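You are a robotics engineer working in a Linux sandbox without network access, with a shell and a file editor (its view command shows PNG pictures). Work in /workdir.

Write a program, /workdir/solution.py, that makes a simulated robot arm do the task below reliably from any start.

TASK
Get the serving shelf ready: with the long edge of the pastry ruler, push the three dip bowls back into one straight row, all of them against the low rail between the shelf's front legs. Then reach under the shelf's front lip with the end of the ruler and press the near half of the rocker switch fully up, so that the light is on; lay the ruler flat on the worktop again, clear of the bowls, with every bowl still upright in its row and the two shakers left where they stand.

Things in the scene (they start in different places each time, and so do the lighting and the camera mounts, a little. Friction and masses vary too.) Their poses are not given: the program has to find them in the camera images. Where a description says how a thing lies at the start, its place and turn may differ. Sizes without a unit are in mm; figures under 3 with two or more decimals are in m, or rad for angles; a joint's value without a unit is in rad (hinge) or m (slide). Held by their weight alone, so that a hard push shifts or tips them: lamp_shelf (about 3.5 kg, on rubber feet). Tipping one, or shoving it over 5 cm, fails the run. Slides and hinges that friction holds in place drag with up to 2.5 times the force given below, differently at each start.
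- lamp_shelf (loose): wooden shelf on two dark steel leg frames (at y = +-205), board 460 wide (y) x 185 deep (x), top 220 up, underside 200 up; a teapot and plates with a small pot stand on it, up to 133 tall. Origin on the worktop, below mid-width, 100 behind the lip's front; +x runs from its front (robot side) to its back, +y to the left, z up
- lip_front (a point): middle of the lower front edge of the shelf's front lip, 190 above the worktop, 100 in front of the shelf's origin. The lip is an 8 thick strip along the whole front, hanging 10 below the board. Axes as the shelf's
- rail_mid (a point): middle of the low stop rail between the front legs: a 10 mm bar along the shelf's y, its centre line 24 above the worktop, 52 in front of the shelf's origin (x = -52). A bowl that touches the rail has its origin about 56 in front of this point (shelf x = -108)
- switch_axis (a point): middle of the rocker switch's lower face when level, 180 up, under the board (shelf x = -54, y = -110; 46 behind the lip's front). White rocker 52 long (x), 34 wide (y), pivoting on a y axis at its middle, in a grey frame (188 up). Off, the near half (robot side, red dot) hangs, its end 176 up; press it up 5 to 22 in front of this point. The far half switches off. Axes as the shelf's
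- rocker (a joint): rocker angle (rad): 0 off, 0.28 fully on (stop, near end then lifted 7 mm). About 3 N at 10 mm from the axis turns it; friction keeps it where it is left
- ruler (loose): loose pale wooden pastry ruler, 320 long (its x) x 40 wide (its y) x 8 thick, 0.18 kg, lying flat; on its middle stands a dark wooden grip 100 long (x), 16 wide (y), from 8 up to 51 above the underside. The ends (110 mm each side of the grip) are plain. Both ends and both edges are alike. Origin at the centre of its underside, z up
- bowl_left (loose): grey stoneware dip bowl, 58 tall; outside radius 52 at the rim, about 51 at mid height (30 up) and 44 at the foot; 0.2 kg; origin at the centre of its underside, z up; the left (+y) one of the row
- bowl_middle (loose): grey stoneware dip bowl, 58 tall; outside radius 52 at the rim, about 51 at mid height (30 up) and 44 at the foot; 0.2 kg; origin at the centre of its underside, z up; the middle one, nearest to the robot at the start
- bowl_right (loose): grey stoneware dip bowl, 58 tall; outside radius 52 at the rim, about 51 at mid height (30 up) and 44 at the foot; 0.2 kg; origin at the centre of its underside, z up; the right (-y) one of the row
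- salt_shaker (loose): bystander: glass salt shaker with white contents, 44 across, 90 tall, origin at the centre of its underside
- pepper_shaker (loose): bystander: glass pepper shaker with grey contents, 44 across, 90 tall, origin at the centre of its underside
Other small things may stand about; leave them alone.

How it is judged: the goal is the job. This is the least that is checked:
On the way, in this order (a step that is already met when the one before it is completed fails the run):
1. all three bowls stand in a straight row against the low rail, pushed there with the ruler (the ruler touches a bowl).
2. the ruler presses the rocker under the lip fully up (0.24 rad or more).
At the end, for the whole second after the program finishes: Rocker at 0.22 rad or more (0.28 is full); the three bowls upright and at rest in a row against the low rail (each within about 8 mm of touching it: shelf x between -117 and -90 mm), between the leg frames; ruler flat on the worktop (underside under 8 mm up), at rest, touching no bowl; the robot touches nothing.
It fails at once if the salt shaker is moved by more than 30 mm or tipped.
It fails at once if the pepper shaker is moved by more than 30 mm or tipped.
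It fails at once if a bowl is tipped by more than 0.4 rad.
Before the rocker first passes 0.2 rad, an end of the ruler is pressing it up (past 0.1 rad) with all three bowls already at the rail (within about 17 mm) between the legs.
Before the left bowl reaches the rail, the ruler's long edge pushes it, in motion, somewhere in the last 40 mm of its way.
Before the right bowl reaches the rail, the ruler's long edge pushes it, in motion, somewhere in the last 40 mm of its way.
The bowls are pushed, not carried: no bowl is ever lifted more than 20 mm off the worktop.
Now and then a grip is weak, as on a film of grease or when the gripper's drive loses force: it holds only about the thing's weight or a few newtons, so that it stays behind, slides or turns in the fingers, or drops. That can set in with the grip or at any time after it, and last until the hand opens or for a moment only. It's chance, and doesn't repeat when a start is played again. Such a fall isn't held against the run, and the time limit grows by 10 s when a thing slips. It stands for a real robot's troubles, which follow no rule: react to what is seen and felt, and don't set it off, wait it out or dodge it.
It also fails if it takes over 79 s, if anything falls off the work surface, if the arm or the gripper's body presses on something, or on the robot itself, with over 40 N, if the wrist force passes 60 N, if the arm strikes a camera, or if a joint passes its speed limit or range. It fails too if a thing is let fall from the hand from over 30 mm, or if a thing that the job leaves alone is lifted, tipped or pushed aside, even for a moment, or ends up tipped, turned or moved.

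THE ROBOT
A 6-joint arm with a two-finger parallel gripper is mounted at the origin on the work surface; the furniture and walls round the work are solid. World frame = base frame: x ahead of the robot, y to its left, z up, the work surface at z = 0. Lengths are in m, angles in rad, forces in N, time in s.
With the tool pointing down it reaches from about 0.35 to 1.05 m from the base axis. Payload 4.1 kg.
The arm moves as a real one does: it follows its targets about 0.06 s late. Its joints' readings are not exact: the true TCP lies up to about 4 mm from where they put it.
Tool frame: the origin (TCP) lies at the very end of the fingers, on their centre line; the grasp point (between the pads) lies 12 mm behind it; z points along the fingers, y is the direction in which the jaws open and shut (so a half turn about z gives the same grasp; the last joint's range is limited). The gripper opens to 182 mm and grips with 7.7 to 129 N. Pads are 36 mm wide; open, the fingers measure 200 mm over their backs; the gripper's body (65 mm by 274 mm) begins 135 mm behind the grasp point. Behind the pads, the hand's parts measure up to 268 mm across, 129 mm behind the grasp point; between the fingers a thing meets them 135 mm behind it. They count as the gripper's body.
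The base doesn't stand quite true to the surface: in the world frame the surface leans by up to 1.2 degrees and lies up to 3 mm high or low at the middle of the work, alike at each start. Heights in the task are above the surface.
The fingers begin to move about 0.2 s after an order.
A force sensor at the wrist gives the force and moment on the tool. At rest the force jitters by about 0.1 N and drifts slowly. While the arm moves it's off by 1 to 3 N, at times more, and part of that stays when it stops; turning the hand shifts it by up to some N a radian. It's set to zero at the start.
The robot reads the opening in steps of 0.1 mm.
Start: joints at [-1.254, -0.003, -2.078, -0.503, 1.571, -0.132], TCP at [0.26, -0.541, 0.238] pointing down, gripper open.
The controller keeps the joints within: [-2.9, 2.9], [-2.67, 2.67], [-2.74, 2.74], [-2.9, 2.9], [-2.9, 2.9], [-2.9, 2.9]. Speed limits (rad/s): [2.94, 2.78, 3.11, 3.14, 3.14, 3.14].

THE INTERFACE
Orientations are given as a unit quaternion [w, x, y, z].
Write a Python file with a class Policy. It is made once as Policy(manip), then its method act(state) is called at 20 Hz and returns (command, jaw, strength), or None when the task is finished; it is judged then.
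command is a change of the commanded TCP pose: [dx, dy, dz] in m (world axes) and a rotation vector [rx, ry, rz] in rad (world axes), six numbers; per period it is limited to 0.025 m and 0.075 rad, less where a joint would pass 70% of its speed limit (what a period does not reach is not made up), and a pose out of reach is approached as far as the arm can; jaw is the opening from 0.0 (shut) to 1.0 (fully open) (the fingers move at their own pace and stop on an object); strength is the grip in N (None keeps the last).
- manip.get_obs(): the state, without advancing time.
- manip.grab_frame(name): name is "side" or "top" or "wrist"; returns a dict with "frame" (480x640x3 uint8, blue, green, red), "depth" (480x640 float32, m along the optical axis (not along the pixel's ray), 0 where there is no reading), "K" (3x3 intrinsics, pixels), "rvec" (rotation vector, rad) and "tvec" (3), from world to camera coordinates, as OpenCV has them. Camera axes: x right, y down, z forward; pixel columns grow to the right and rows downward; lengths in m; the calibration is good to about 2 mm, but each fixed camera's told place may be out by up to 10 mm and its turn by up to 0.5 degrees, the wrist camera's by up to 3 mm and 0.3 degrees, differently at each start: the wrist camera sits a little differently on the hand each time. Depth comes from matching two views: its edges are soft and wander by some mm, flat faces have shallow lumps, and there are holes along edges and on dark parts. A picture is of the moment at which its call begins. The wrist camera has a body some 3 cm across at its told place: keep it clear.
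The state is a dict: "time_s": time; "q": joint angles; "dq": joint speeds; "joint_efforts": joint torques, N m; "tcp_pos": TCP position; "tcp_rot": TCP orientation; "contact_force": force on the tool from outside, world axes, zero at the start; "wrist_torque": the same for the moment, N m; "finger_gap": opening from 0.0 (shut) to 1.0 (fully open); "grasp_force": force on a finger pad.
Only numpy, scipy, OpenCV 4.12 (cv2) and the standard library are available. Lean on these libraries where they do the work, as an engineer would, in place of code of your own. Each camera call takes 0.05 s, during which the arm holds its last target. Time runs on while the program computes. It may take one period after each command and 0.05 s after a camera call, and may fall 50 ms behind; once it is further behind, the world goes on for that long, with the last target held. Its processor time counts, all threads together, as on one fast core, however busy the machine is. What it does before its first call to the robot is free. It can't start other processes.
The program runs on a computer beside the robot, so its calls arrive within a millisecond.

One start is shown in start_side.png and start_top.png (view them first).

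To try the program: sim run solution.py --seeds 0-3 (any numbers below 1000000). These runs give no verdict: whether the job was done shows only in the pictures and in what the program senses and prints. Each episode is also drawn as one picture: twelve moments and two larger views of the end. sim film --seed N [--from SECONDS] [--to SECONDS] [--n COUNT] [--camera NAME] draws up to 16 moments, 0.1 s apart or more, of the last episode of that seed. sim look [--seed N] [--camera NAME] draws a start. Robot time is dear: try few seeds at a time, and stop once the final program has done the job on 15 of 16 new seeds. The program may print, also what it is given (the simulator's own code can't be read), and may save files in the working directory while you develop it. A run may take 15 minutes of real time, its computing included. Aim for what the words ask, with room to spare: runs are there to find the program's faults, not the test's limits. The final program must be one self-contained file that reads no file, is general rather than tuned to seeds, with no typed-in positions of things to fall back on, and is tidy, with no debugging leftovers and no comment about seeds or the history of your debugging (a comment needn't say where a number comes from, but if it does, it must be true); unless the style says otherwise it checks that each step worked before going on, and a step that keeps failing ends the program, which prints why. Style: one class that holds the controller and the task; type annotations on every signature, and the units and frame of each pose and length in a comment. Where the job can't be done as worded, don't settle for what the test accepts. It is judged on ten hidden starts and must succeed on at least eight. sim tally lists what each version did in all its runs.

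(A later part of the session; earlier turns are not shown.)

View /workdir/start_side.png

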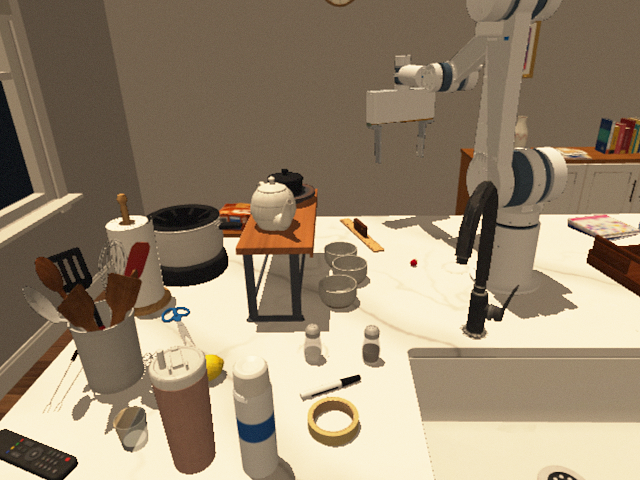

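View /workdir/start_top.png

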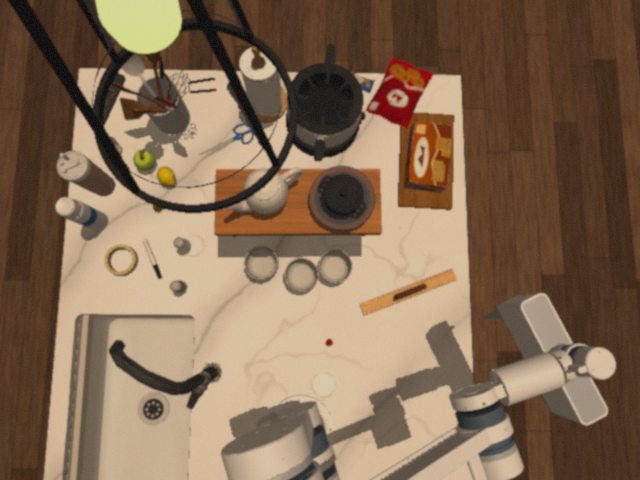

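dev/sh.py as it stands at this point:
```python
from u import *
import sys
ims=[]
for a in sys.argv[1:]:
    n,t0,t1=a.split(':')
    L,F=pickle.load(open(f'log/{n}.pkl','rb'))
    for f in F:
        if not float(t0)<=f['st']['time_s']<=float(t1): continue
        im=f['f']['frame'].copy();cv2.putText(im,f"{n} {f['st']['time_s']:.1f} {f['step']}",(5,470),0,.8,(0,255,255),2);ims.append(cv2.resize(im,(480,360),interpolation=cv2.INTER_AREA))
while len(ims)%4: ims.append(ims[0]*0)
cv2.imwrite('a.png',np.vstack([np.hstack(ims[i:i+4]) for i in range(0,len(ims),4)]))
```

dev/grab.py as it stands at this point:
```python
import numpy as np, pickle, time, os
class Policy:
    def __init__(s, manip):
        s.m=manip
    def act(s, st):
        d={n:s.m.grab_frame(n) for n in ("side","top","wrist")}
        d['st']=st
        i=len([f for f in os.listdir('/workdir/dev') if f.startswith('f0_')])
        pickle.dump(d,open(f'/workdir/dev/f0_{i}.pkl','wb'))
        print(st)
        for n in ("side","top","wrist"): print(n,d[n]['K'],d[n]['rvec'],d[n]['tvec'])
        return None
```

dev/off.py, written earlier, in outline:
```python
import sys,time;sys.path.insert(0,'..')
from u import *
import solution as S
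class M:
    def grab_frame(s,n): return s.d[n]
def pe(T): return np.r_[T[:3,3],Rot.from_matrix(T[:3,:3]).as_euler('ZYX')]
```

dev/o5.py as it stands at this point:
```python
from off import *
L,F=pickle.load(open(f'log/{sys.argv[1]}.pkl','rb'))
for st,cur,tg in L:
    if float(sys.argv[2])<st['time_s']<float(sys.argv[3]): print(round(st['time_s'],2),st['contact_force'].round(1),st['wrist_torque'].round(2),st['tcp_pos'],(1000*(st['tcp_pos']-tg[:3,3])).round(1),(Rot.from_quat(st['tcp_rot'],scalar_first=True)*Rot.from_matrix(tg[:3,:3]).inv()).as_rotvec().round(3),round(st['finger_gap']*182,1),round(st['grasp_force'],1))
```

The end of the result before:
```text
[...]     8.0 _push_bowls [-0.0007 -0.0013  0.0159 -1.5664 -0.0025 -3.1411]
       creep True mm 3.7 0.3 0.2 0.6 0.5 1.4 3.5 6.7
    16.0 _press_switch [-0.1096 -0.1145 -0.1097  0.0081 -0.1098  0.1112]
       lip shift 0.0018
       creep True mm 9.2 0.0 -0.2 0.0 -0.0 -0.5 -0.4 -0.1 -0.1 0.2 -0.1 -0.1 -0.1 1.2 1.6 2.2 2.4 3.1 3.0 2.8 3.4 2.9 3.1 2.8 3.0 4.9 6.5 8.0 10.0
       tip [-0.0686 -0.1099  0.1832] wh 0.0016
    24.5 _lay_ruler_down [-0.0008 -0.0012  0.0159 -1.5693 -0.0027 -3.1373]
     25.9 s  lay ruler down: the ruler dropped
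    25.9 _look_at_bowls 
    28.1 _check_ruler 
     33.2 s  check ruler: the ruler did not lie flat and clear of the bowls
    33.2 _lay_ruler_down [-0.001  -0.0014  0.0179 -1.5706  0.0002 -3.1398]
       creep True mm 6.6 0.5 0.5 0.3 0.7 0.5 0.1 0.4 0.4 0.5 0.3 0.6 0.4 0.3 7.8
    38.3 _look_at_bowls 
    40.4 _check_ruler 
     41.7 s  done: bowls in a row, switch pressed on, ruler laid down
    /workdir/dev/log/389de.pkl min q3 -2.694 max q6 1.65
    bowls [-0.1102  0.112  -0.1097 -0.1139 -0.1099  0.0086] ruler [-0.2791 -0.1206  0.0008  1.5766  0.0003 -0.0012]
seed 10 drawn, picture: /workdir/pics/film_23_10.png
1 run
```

```bash
cd /workdir; sim film --seed 3 --from 15 --to 24.3 --n 12 --camera wrist; cd dev; python3 sh.py 9f3c4:0:30
```

View /workdir/dev/a.png

View /workdir/pics/part_2_3.png

```text
picture: /workdir/pics/part_2_3.png
```

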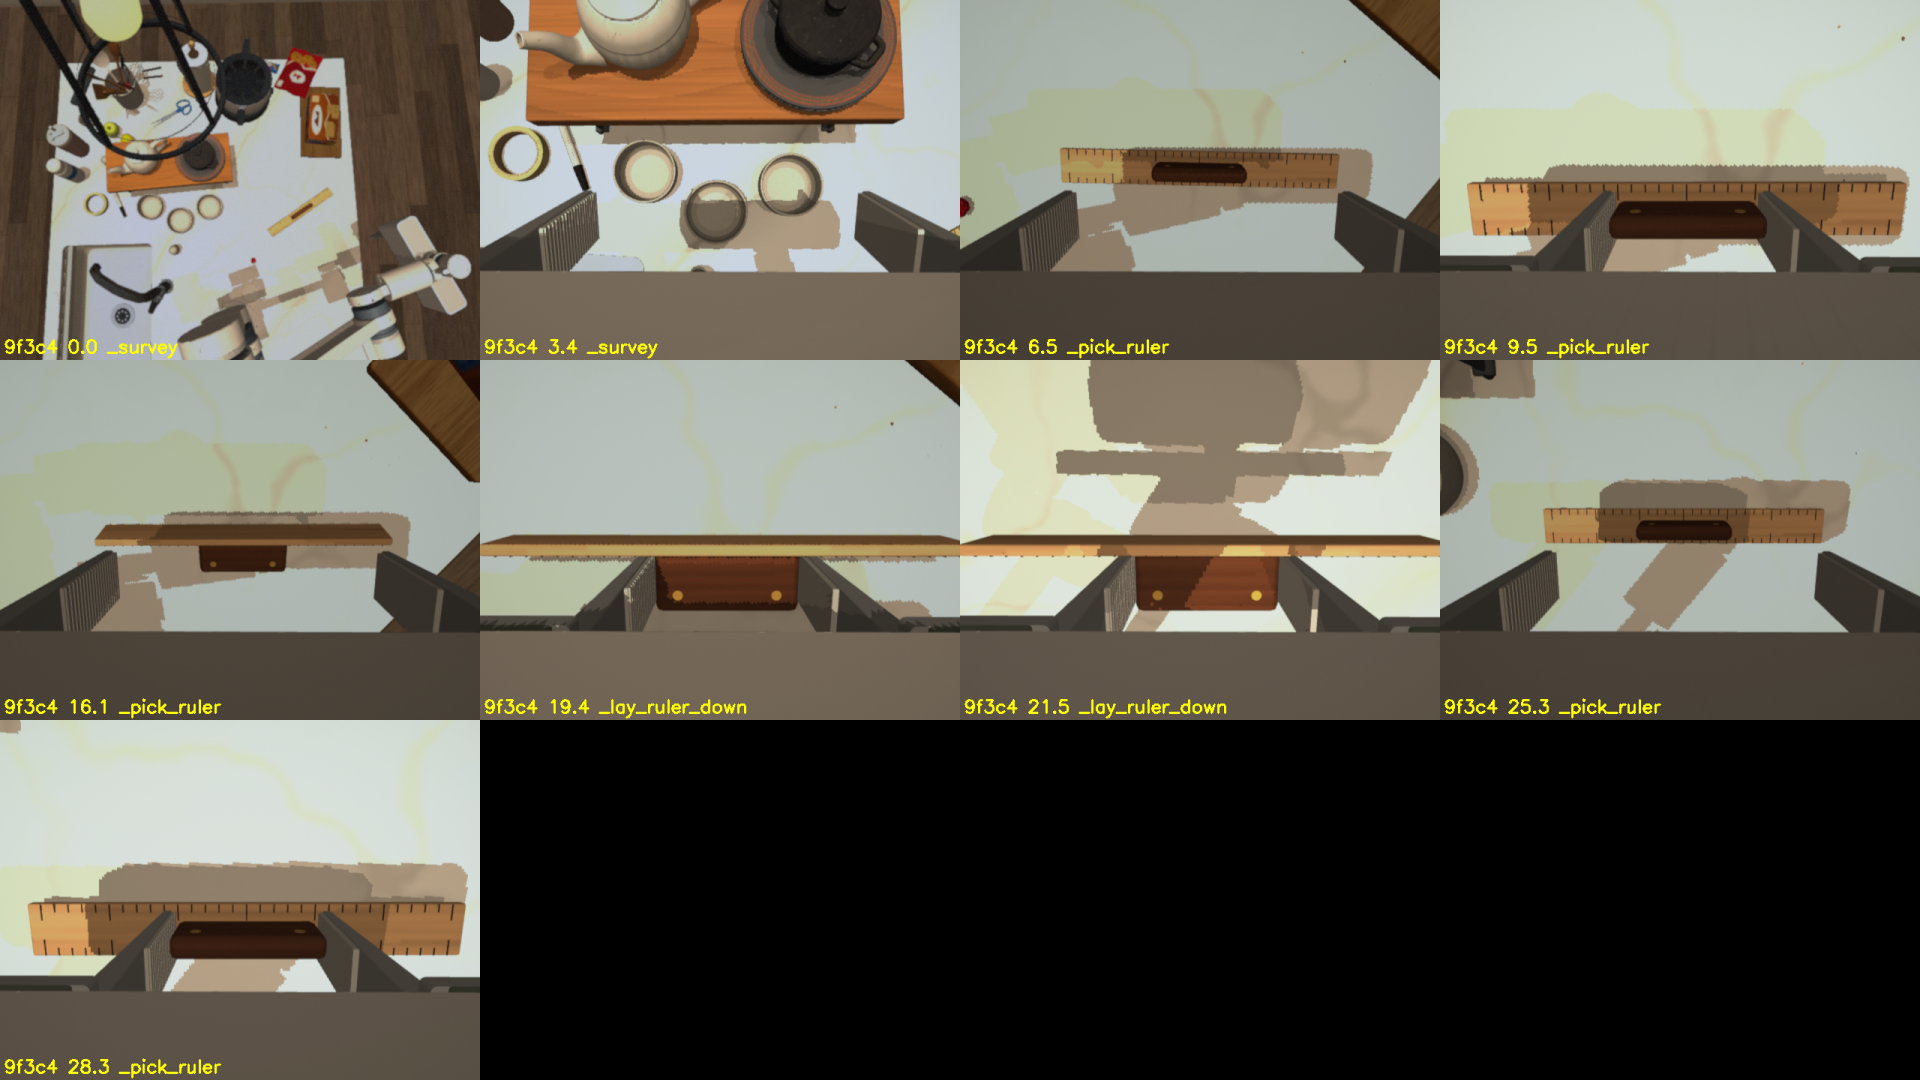

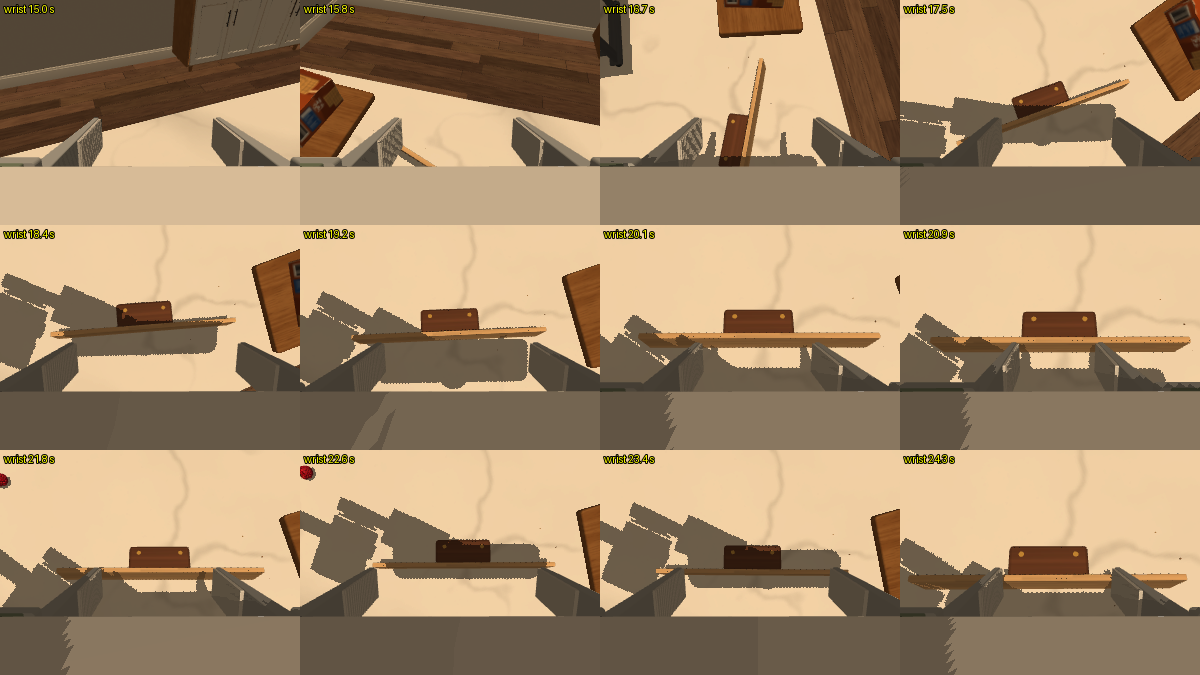

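```bash
cd /workdir; mkdir -p dev/st; cat > dev/grab.py <<'E'
import pickle, uuid
class Policy:
    def __init__(s, manip): s.m=manip
    def act(s, st):
        n=uuid.uuid4().hex[:5];pickle.dump({'top':s.m.grab_frame('top'),'st':st},open(f'/workdir/dev/st/{n}.pkl','wb'));print('ID',n)
E
sim run dev/grab.py --seeds 8-39 > dev/st/out.txt; cd dev; cat > o7.py <<'E'
from off import *
import re
ims=[]
for seed,n in re.findall(r'seed (\d+): ran.*?ID (\w+)',open('st/out.txt').read(),re.S):
    d=pickle.load(open(f'st/{n}.pkl','rb'));use(d);v=p._look('top',True)
    try: r=p._find_ruler(v);sh=p._find_board(v)
    except RuntimeError as e: print(seed,'FAIL',e);r=None
    im=d['top']['frame'][110:400,100:500].copy();cv2.putText(im,seed,(5,280),0,.8,(0,0,255),2);ims.append(cv2.resize(im,(320,232)))
    if r is None: continue
    P=v['points'];P=p._local(sh,P[(P[:,2]>.068)&(P[:,2]<.1)]);P=P[(P[:,0]<-.12)&(P[:,0]>-.5)&(abs(P[:,1])<.45)]
    from scipy.cluster.hierarchy import fclusterdata
    c=fclusterdata(P[:,:2],.012,'distance') if len(P)>2 else np.zeros(0,int)
    print(seed,'shelf',pe(sh)[[0,1,3]].round(2),'ruler',pe(r)[[0,1,3]].round(2),'r',np.hypot(*r[:2,3]).round(2),'loc',p._local(sh,r[:3,3])[:2].round(2),'tall',[P[c==k].mean(0)[:2].round(3).tolist() for k in set(c) if (c==k).sum()>25])
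while len(ims)%6: ims.append(ims[0]*0)
cv2.imwrite('a.png',np.vstack([np.hstack(ims[i:i+6]) for i in range(0,len(ims),6)]))
E
python3 o7.py
```

View /workdir/dev/a.png

```text
8 shelf [0.64 0.22 0.06] ruler [ 0.46 -0.3   2.16] r 0.55 loc [-0.22 -0.51] tall [[-0.326, 0.023], [-0.474, 0.068]]
9 shelf [ 0.68 -0.04  0.06] ruler [ 0.52 -0.45  0.12] r 0.69 loc [-0.18 -0.4 ] tall [[-0.166, 0.429], [-0.472, 0.34]]
10 shelf [ 0.69 -0.04 -0.07] ruler [ 0.42 -0.31  2.42] r 0.52 loc [-0.25 -0.28] tall [[-0.234, 0.401]]
11 shelf [ 0.64  0.11 -0.11] ruler [ 0.57 -0.43  0.25] r 0.71 loc [-0.01 -0.55] tall [[-0.255, 0.25], [-0.49, 0.102]]
12 shelf [ 0.66  0.15 -0.08] ruler [ 0.57 -0.27  0.57] r 0.63 loc [-0.05 -0.42] tall [[-0.488, 0.092], [-0.206, 0.243]]
13 shelf [ 0.67  0.17 -0.06] ruler [ 0.38 -0.27  1.07] r 0.46 loc [-0.27 -0.46] tall [[-0.186, 0.248], [-0.491, 0.071]]
14 shelf [0.73 0.13 0.1 ] ruler [ 0.53 -0.28  1.23] r 0.6 loc [-0.23 -0.39] tall [[-0.266, 0.246], [-0.169, 0.286]]
15 shelf [ 0.68  0.05 -0.11] ruler [ 0.35 -0.41  3.09] r 0.54 loc [-0.28 -0.49] tall [[-0.239, 0.325], [-0.152, 0.352]]
16 shelf [ 0.65  0.1  -0.04] ruler [ 0.55 -0.35  2.14] r 0.65 loc [-0.08 -0.45] tall [[-0.238, 0.24], [-0.484, 0.134]]
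17 shelf [ 0.65 -0.   -0.03] ruler [ 0.43 -0.32  0.1 ] r 0.54 loc [-0.21 -0.32] tall [[-0.176, 0.408], [-0.487, 0.261]]
18 shelf [ 0.68  0.15 -0.1 ] ruler [ 0.54 -0.3   1.55] r 0.62 loc [-0.09 -0.46] tall [[-0.237, 0.152], [-0.17, 0.225]]
19 shelf [ 0.76  0.02 -0.12] ruler [ 0.39 -0.3   3.04] r 0.49 loc [-0.33 -0.36] tall [[-0.264, 0.339], [-0.361, 0.317]]
20 shelf [0.68 0.13 0.01] ruler [ 0.46 -0.37  0.98] r 0.59 loc [-0.22 -0.5 ] tall [[-0.215, 0.236], [-0.137, 0.246]]
21 shelf [ 0.75  0.02 -0.1 ] ruler [ 0.49 -0.42  3.09] r 0.65 loc [-0.21 -0.46] tall [[-0.355, 0.353], [-0.21, 0.361]]
22 shelf [0.67 0.05 0.03] ruler [ 0.35 -0.28  1.63] r 0.45 loc [-0.33 -0.32] tall [[-0.194, 0.323], [-0.488, 0.233]]
23 shelf [ 0.7 -0.  -0.1] ruler [ 0.38 -0.24  0.05] r 0.45 loc [-0.29 -0.27] tall [[-0.232, 0.36]]
24 shelf [0.66 0.15 0.  ] ruler [ 0.51 -0.32  1.52] r 0.6 loc [-0.14 -0.47] tall [[-0.486, 0.126], [-0.236, 0.244]]
25 shelf [ 0.64 -0.05 -0.02] ruler [ 0.37 -0.24  2.99] r 0.45 loc [-0.26 -0.2 ] tall [[-0.478, 0.294], [-0.236, 0.428], [-0.127, 0.43]]
26 shelf [ 0.65 -0.06  0.04] ruler [ 0.4  -0.34  2.33] r 0.52 loc [-0.26 -0.27] tall [[-0.191, 0.428], [-0.473, 0.347]]
27 shelf [ 0.7  -0.05 -0.03] ruler [ 0.44 -0.37  3.11] r 0.57 loc [-0.25 -0.32] tall [[-0.21, 0.445]]
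28 shelf [ 0.7   0.13 -0.11] ruler [ 0.49 -0.27  1.1 ] r 0.56 loc [-0.16 -0.42] tall [[-0.262, 0.252], [-0.154, 0.229]]
29 shelf [ 0.62  0.14 -0.05] ruler [ 0.53 -0.43  3.11] r 0.68 loc [-0.06 -0.57] tall [[-0.183, 0.263], [-0.475, 0.099]]
30 shelf [ 0.68 -0.04  0.03] ruler [ 0.42 -0.43  2.95] r 0.6 loc [-0.27 -0.39] tall [[-0.226, 0.383]]
31 shelf [ 0.76  0.01 -0.  ] ruler [ 0.41 -0.34  0.39] r 0.53 loc [-0.35 -0.35] tall [[-0.129, 0.396], [-0.275, 0.399]]
32 shelf [ 0.69  0.15 -0.05] ruler [ 0.52 -0.28  0.73] r 0.59 loc [-0.16 -0.44] tall [[-0.204, 0.268]]
33 shelf [ 0.7  -0.01 -0.06] ruler [ 0.41 -0.33  2.46] r 0.53 loc [-0.27 -0.34] tall [[-0.255, 0.369], [-0.144, 0.388]]
34 shelf [0.7  0.11 0.05] ruler [ 0.49 -0.29  0.59] r 0.57 loc [-0.23 -0.38] tall [[-0.255, 0.307], [-0.128, 0.258]]
35 shelf [ 0.66 -0.04  0.12] ruler [ 0.53 -0.42  0.35] r 0.68 loc [-0.17 -0.37] tall [[-0.136, 0.408], [-0.474, 0.378]]
36 shelf [ 0.7   0.03 -0.02] ruler [ 0.37 -0.43  0.42] r 0.57 loc [-0.32 -0.47] tall [[-0.212, 0.34], [-0.126, 0.377]]
37 shelf [0.73 0.1  0.06] ruler [ 0.44 -0.28  1.42] r 0.53 loc [-0.31 -0.37] tall [[-0.28, 0.274]]
38 shelf [0.73 0.05 0.03] ruler [ 0.4  -0.29  0.91] r 0.49 loc [-0.34 -0.33] tall [[-0.165, 0.323], [-0.3, 0.389]]
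39 shelf [ 0.71  0.12 -0.03] ruler [ 0.54 -0.34  1.87] r 0.63 loc [-0.16 -0.46] tall [[-0.243, 0.258], [-0.164, 0.232]]
```

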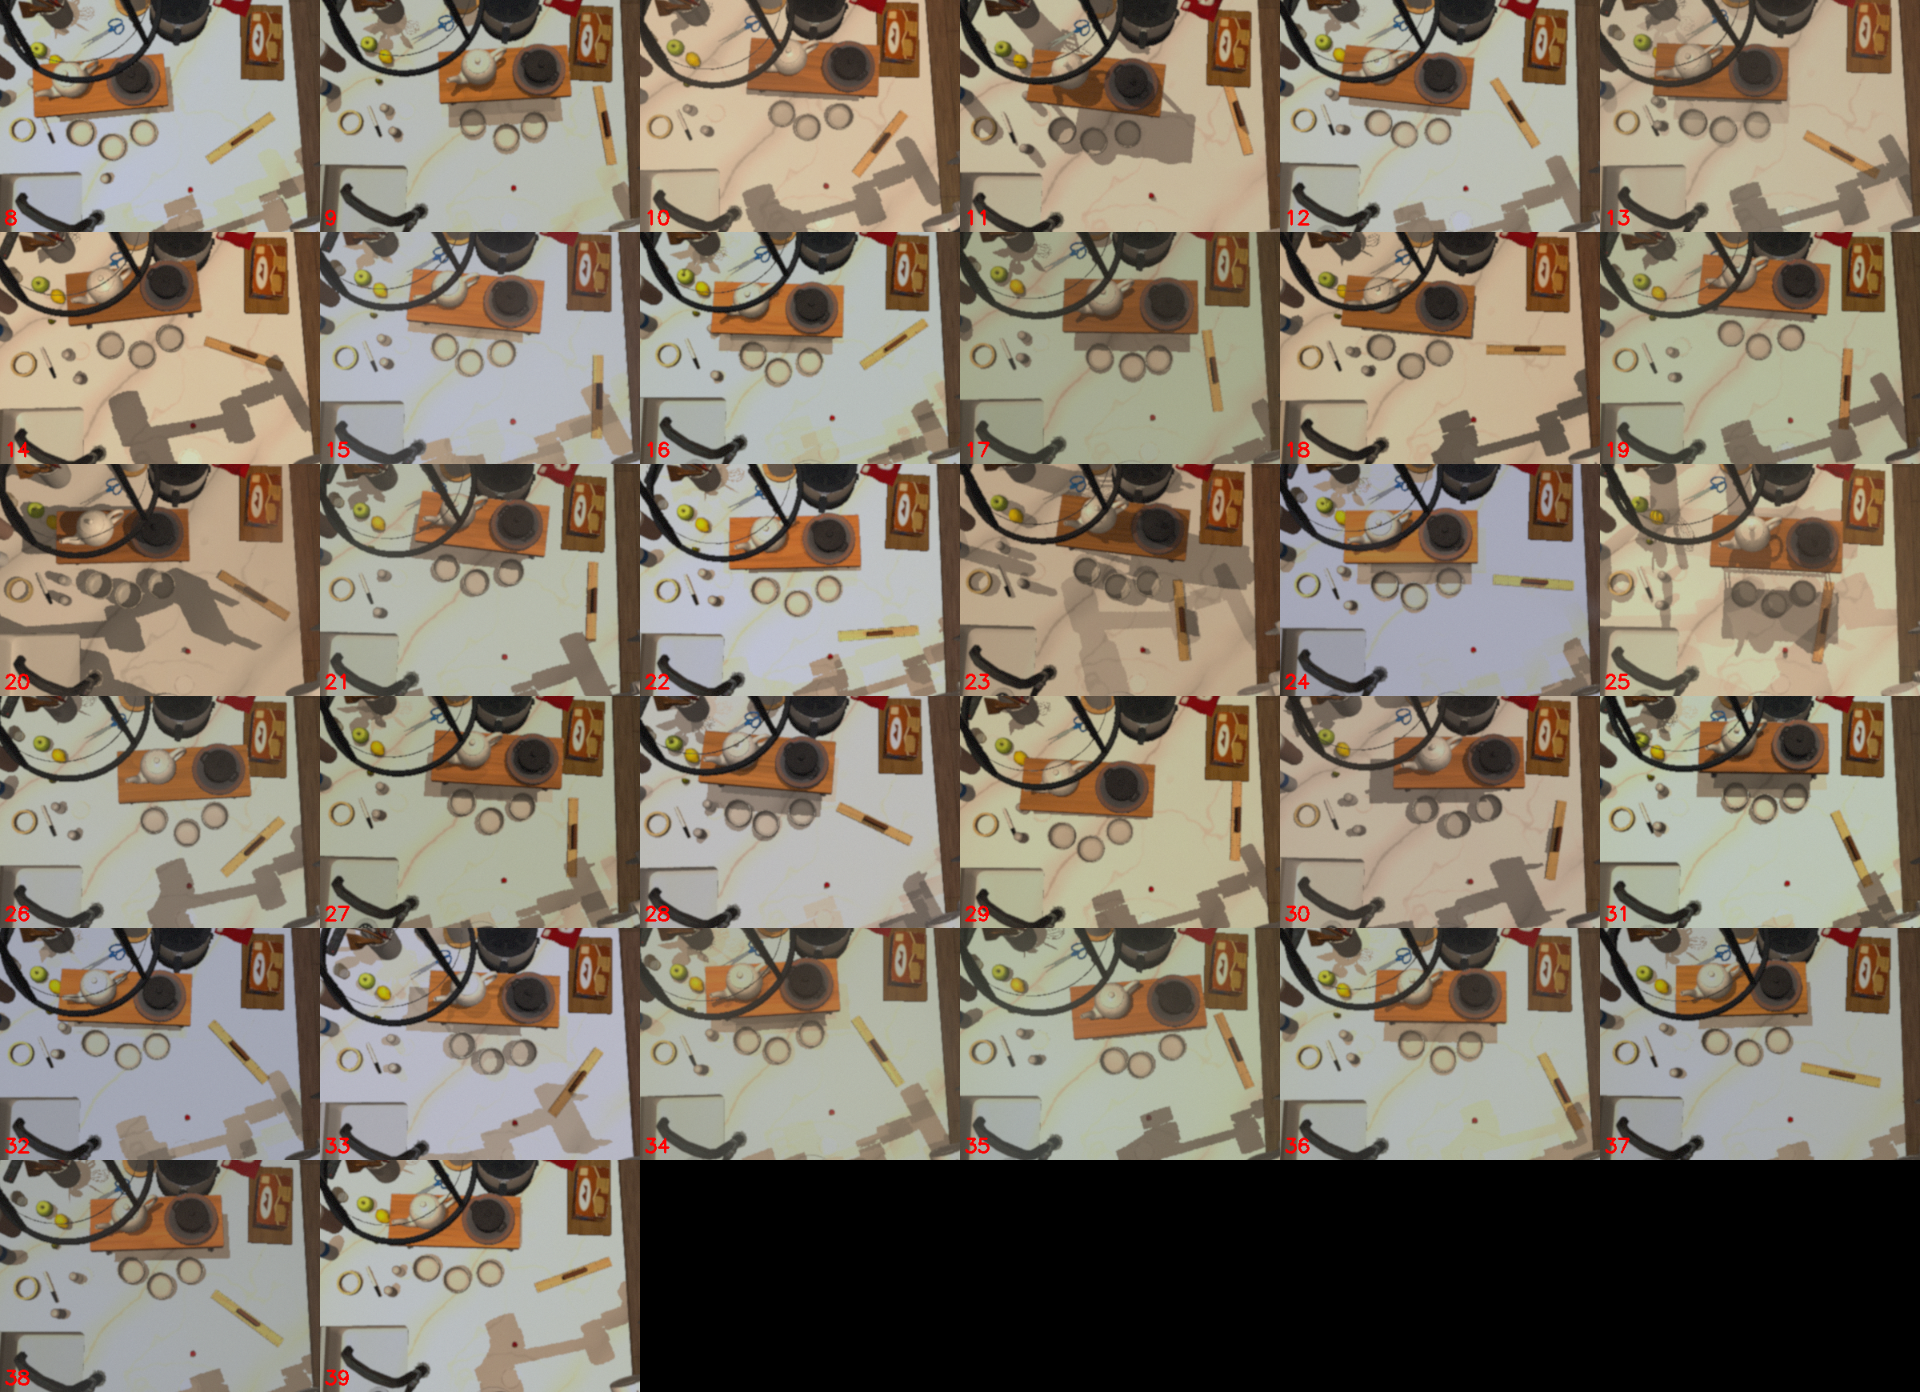

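```bash
cd /workdir/dev; python3 sh.py 9f3c4:29:38; cp a.png b.png; cat > o8.py <<'E'
from off import *
import re
ids=dict(re.findall(r'seed (\d+): ran.*?ID (\w+)',open('st/out.txt').read(),re.S));ims=[]
for seed in('8','18','28'):
    d=pickle.load(open(f'st/{ids[seed]}.pkl','rb'));use(d);v=p._look('top',True);sh=p._find_board(v)
    P=p._local(sh,v['points']);P=P[(P[:,2]>.009)&(P[:,2]<.18)];P=P[np.argsort(P[:,2])]
    im=np.zeros((600,640,3),np.uint8)
    for x in np.arange(-.4,0,.05):cv2.line(im,(0,int(-x*1400)),(640,int(-x*1400)),(60,60,60))
    for y in np.arange(-.15,.35,.05):cv2.line(im,(int(420-y*1400),0),(int(420-y*1400),600),(60,60,60) if abs(y)>.01 else (200,200,200))
    C=cv2.applyColorMap((np.clip(P[:,2]/.1,0,1)*255).astype(np.uint8)[None],cv2.COLORMAP_TURBO)[0]
    for q,c in zip(P,C):cv2.circle(im,(int(420-q[1]*1400),int(-q[0]*1400)),2,c.tolist(),-1)
    ims.append(im)
cv2.imwrite('a.png',np.hstack(ims))
E
python3 o8.py
```

View /workdir/dev/a.png

View /workdir/dev/b.png

View /workdir/pics/film_20_8.png

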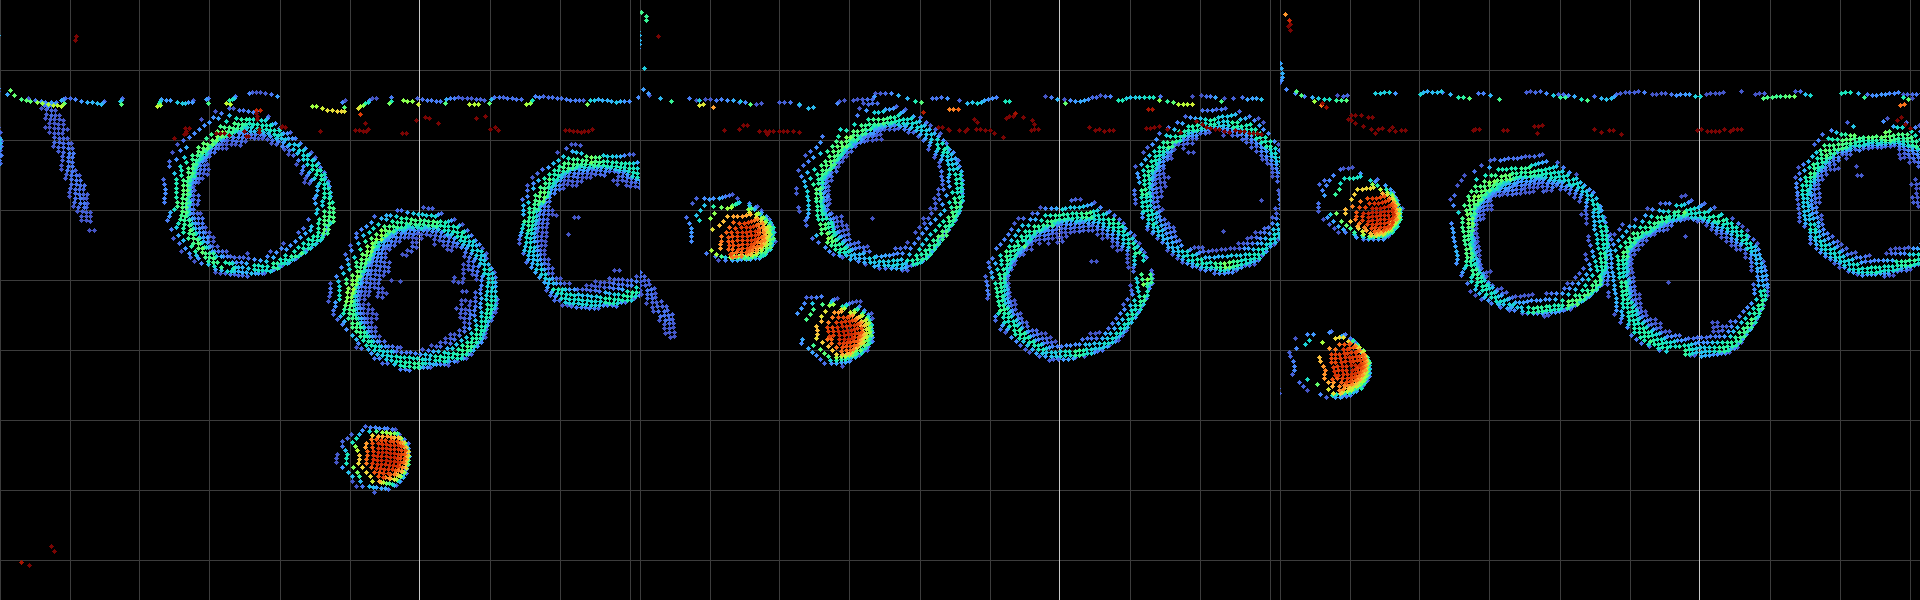

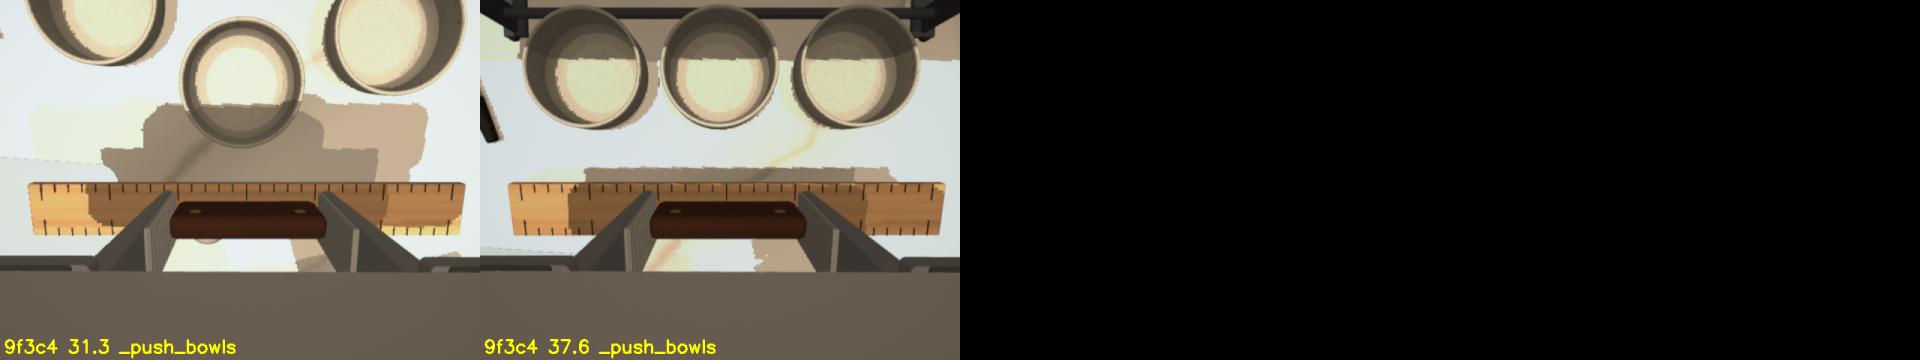

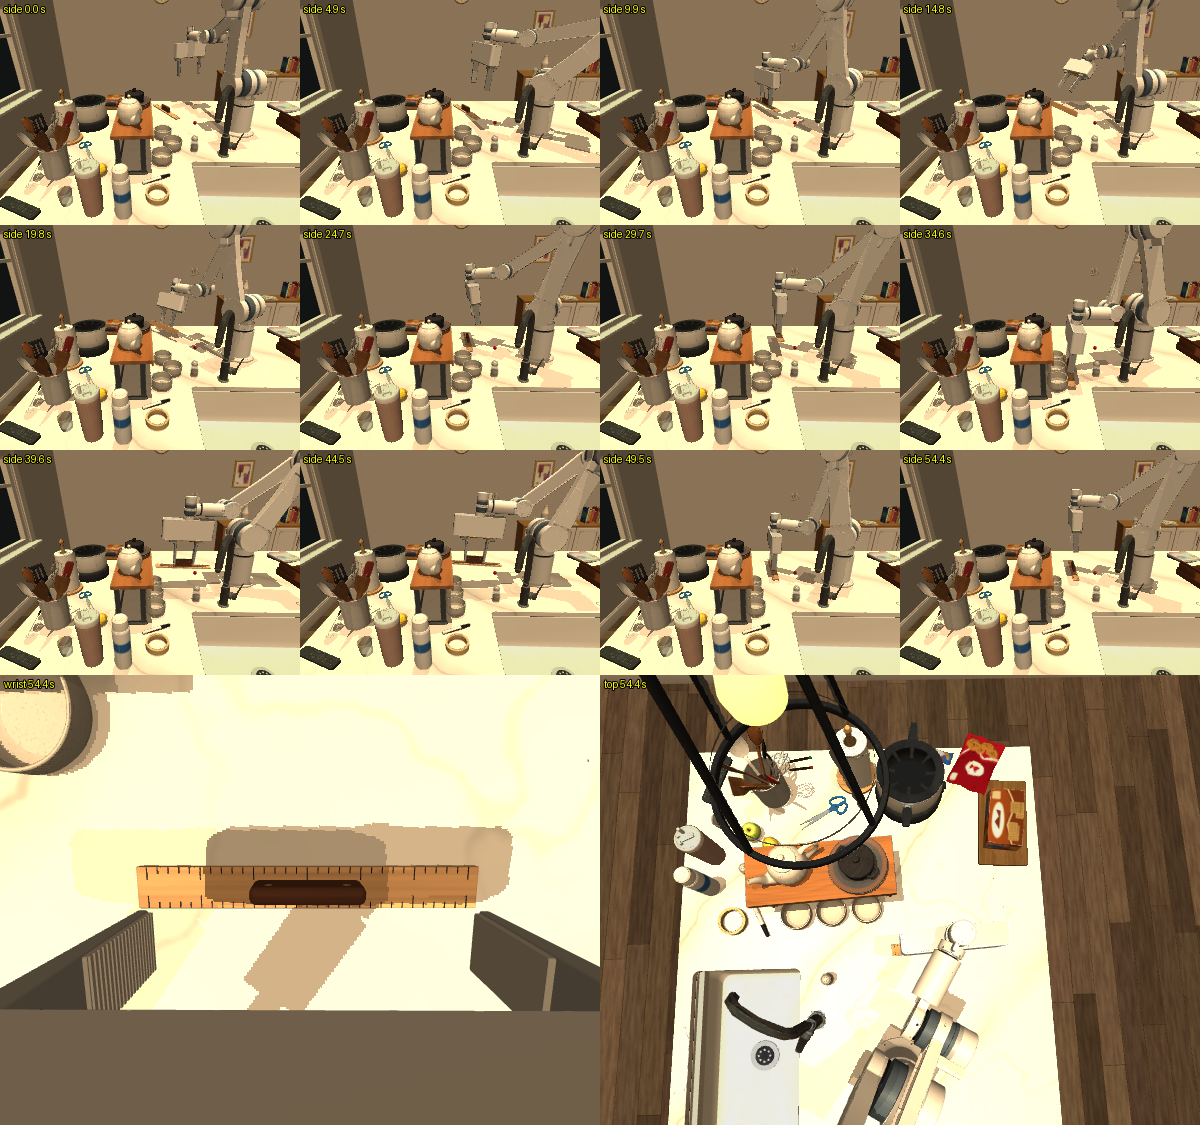

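```bash
cd /workdir/dev; python3 o5.py 9f3c4 31.3 33; cat > o9.py <<'E'
from off import *
from scipy.optimize import least_squares
import glob
L,F=pickle.load(open('log/9f3c4.pkl','rb'))
sh=F[3]['shelf'];p.table=F[3]['table']
for i,f in enumerate(F[:11]):
    m.d={f['name']:f['f']};p.state=f['st'];v=p._look(f['name']);P=p._local(sh,v['points']);P=P[(P[:,2]>.06)&(P[:,2]<.098)&(abs(P[:,0]+.33)<.04)&(abs(P[:,1]-.02)<.04)]
    if len(P)>5: print(f['name'],round(f['st']['time_s'],1),len(P),P.min(0),P.max(0),P.mean(0))
for n in glob.glob('log/*.pkl'):
    L,F=pickle.load(open(n,'rb'));sh=F[2]['shelf'];p.table=F[2]['table']
    m.d={'top':F[0]['f'],'wrist':F[1]['f']};p.state=F[1]['st'];B=p._find_bowls(p._look('wrist'),sh)[:,:2];P=p._look('top')['points']
    P=P[(P[:,2]>.025)&(P[:,2]<.065)][:,:2];P=P[np.linalg.norm(P[:,None]-B,axis=2).min(1)<.085]
    r=least_squares(lambda d:np.linalg.norm((P+d)[:,None]-B,axis=2).min(1)-.05,[0,0],loss='cauchy',f_scale=.004);print(n,r.x,len(P),np.median(abs(r.fun)).round(4))
E
python3 o9.py
```

```text
31.31 [ 1.3 -0.4 -2. ] [ 0.02 -0.12 -0.01] [0.3424 0.2075 0.1255] [-1.3 -0.4 -0.3] [-0.001  0.002  0.002] 99.3 110.0
31.41 [ 1.2 -0.3 -2.1] [ 0.02 -0.11 -0.02] [0.3429 0.2077 0.1258] [-0.9 -0.2  1. ] [-0.001  0.001  0.002] 99.3 110.0
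31.46 [ 1.2 -0.6 -2.5] [ 0.   -0.07 -0.02] [0.3432 0.2078 0.126 ] [-0.6 -0.1  3.5] [-0.001 -0.     0.002] 99.3 110.0
31.51 [ 1.4  0.3 -2.9] [-0.03  0.01 -0.01] [0.3444 0.2082 0.1269] [0.7 0.4 8. ] [ 0.001 -0.004  0.002] 99.3 110.0
31.56 [ 2.  -0.4 -0.6] [-0.02  0.01 -0.01] [0.3469 0.2091 0.1278] [ 3.1  1.3 14. ] [ 0.003 -0.011  0.002] 99.3 110.0
31.61 [3.  0.5 0.9] [ 0.03 -0.17 -0.02] [0.3502 0.2102 0.1278] [ 6.4  2.5 19.7] [ 0.006 -0.018  0.002] 99.3 110.0
31.66 [2.6 0.4 0.1] [ 0.04 -0.18 -0.02] [0.3524 0.211  0.1252] [ 8.5  3.3 23. ] [ 0.007 -0.022  0.001] 99.3 110.0
31.71 [ 1.9  0.6 -0. ] [ 0.03 -0.14 -0.01] [0.3529 0.2112 0.1199] [ 9.   3.5 23.6] [ 0.007 -0.023  0.001] 99.3 110.0
31.76 [ 1.7  0.4 -0.3] [ 0.01 -0.08 -0.01] [0.3525 0.211  0.1132] [ 8.5  3.4 22.9] [ 0.006 -0.021  0.001] 99.3 110.0
31.81 [ 1.7  1.5 -2.3] [ 0.01 -0.05 -0.01] [0.3517 0.2108 0.1062] [ 7.7  3.1 21.8] [ 0.006 -0.019  0.001] 99.3 110.0
31.86 [ 1.8  0.2 -1.6] [-0.   -0.06 -0.01] [0.3513 0.2106 0.0995] [ 7.2  3.  21. ] [ 0.005 -0.017  0.001] 99.3 110.0
31.91 [ 1.4 -0.1 -2.3] [ 0.   -0.05 -0.  ] [0.3512 0.2106 0.0932] [ 7.1  3.  20.7] [ 0.005 -0.017  0.001] 99.3 110.0
31.96 [ 1.4  1.1 -2.5] [ 0.   -0.08 -0.01] [0.3513 0.2106 0.0872] [ 7.2  3.1 20.6] [ 0.005 -0.017  0.001] 99.3 110.0
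32.01 [ 2.3  0.4 -2.4] [ 0.01 -0.09 -0.01] [0.3515 0.2107 0.0812] [ 7.3  3.2 20.5] [ 0.005 -0.017  0.001] 99.3 110.0
32.06 [ 2.4 -0.4 -1.8] [ 0.01 -0.18 -0.02] [0.3517 0.2108 0.0752] [ 7.5  3.3 20.5] [ 0.005 -0.017  0.001] 99.3 110.0
32.11 [ 1.1 -0.5 -3.2] [ 0.02 -0.13 -0.02] [0.3518 0.2108 0.0692] [ 7.6  3.4 20.2] [ 0.005 -0.017  0.   ] 99.3 110.0
32.16 [ 1.1 -0.5 -2.3] [ 0.02 -0.17 -0.02] [0.3519 0.2109 0.0632] [ 7.6  3.4 19.1] [ 0.005 -0.017  0.   ] 99.3 110.0
32.21 [ 2.  -0.3 -0.9] [ 0.01 -0.19 -0.02] [0.3519 0.2108 0.0572] [ 7.6  3.4 16.8] [ 0.005 -0.016  0.   ] 99.3 110.0
32.26 [ 2.3 -0.4 -1.6] [ 0.03 -0.16 -0.03] [0.3514 0.2107 0.0514] [ 7.1  3.3 13.2] [ 0.004 -0.015  0.   ] 99.3 110.0
32.31 [ 2.1 -1.4 -3. ] [ 0.03 -0.16 -0.02] [0.3506 0.2104 0.0463] [6.3 3.  9.1] [ 0.003 -0.012  0.   ] 99.3 110.0
32.36 [ 2.4  0.5 -2.4] [ 0.03 -0.2  -0.03] [0.3497 0.2101 0.0426] [5.4 2.7 5.7] [ 0.002 -0.009  0.   ] 99.3 110.0
32.41 [ 1.8 -0.2 -2.6] [ 0.02 -0.18 -0.01] [0.3488 0.2098 0.0405] [4.5 2.4 3.5] [ 0.001 -0.007  0.   ] 99.3 110.0
32.46 [ 1.3 -0.1 -2.5] [ 0.   -0.14 -0.02] [0.3481 0.2095 0.0397] [3.7 2.1 2.8] [ 0.001 -0.007  0.   ] 99.3 110.0
32.51 [ 1.   0.5 -2. ] [ 0.06 -0.16 -0.03] [0.3473 0.2092 0.0393] [3.  1.9 2.4] [ 0.001 -0.006  0.   ] 99.3 110.0
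32.56 [ 1.2  0.3 -2.2] [ 0.02 -0.19 -0.02] [0.3466 0.209  0.0389] [2.2 1.6 2. ] [ 0.001 -0.005  0.   ] 99.3 110.0
32.61 [ 1.5  0.5 -2. ] [ 0.02 -0.18 -0.02] [0.3459 0.2087 0.0386] [1.4 1.3 1.6] [ 0.    -0.004  0.001] 99.3 110.0
32.66 [ 1.1  0.8 -1.7] [ 0.05 -0.15 -0.03] [0.3452 0.2085 0.0382] [0.3 1.1 1.3] [-0.    -0.002  0.002] 99.3 110.0
32.71 [ 1.5 -0.  -1.2] [ 0.03 -0.15 -0.03] [0.345  0.2081 0.038 ] [-1.   0.6  1.1] [-0.     0.     0.001] 99.3 110.0
32.76 [ 1.6 -1.2 -1.5] [ 0.   -0.07 -0.  ] [0.3454 0.2078 0.0382] [-2.4  0.2  1.2] [-0.     0.002  0.001] 99.3 110.0
32.81 [ 1.  -1.1 -2. ] [-0.01 -0.06 -0.01] [0.3468 0.2079 0.039 ] [-3.5  0.1  2. ] [0.001 0.003 0.   ] 99.3 110.0
32.86 [ 1.3  0.2 -2. ] [ 0.01 -0.09  0.  ] [0.3484 0.2081 0.0396] [-4.7  0.1  2.6] [0.002 0.004 0.   ] 99.3 110.0
32.91 [ 1.3 -0.2 -1. ] [ 0.02 -0.09 -0.01] [0.3498 0.2081 0.0395] [-6.2 -0.   2.5] [ 0.003  0.005 -0.   ] 99.3 110.0
32.96 [ 1.2 -0.3 -1.6] [ 0.01 -0.1  -0.01] [0.3509 0.2081 0.0386] [-8.  -0.3  1.5] [ 0.003  0.008 -0.   ] 99.3 110.0
top 0.0 104 [-0.3442  0.0024  0.062 ] [-0.3117  0.0361  0.0879] [-0.3264  0.0158  0.0783]
wrist 31.3 37 [-0.3597  0.0108  0.0636] [-0.3307  0.0529  0.0974] [-0.3388  0.0282  0.0847]
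log/8a3e5.pkl [0.0057 0.0019] 221 0.0019
log/e0f2d.pkl [-0.0019  0.0135] 580 0.0021
log/bd079.pkl [ 0.0051 -0.0073] 533 0.0018
log/0a881.pkl [-0.0084 -0.0019] 721 0.0022
log/17a53.pkl [-0.0022  0.0076] 662 0.002
log/6a4fd.pkl [-0.0075  0.0043] 863 0.0025
log/9f3c4.pkl [-0.0029  0.0083] 722 0.0022
log/45577.pkl [-0.0041  0.0034] 804 0.0022
log/d9f98.pkl [-0.0095  0.0012] 944 0.0024
log/3ef9d.pkl [-0.0041  0.0034] 804 0.0022
log/cf116.pkl [-0.008   0.0041] 862 0.0025
log/443ca.pkl [ 0.0051 -0.0071] 534 0.0018
log/389de.pkl [0.0006 0.0028] 719 0.0021
log/7c7e4.pkl [0.0001 0.0026] 276 0.0017
```

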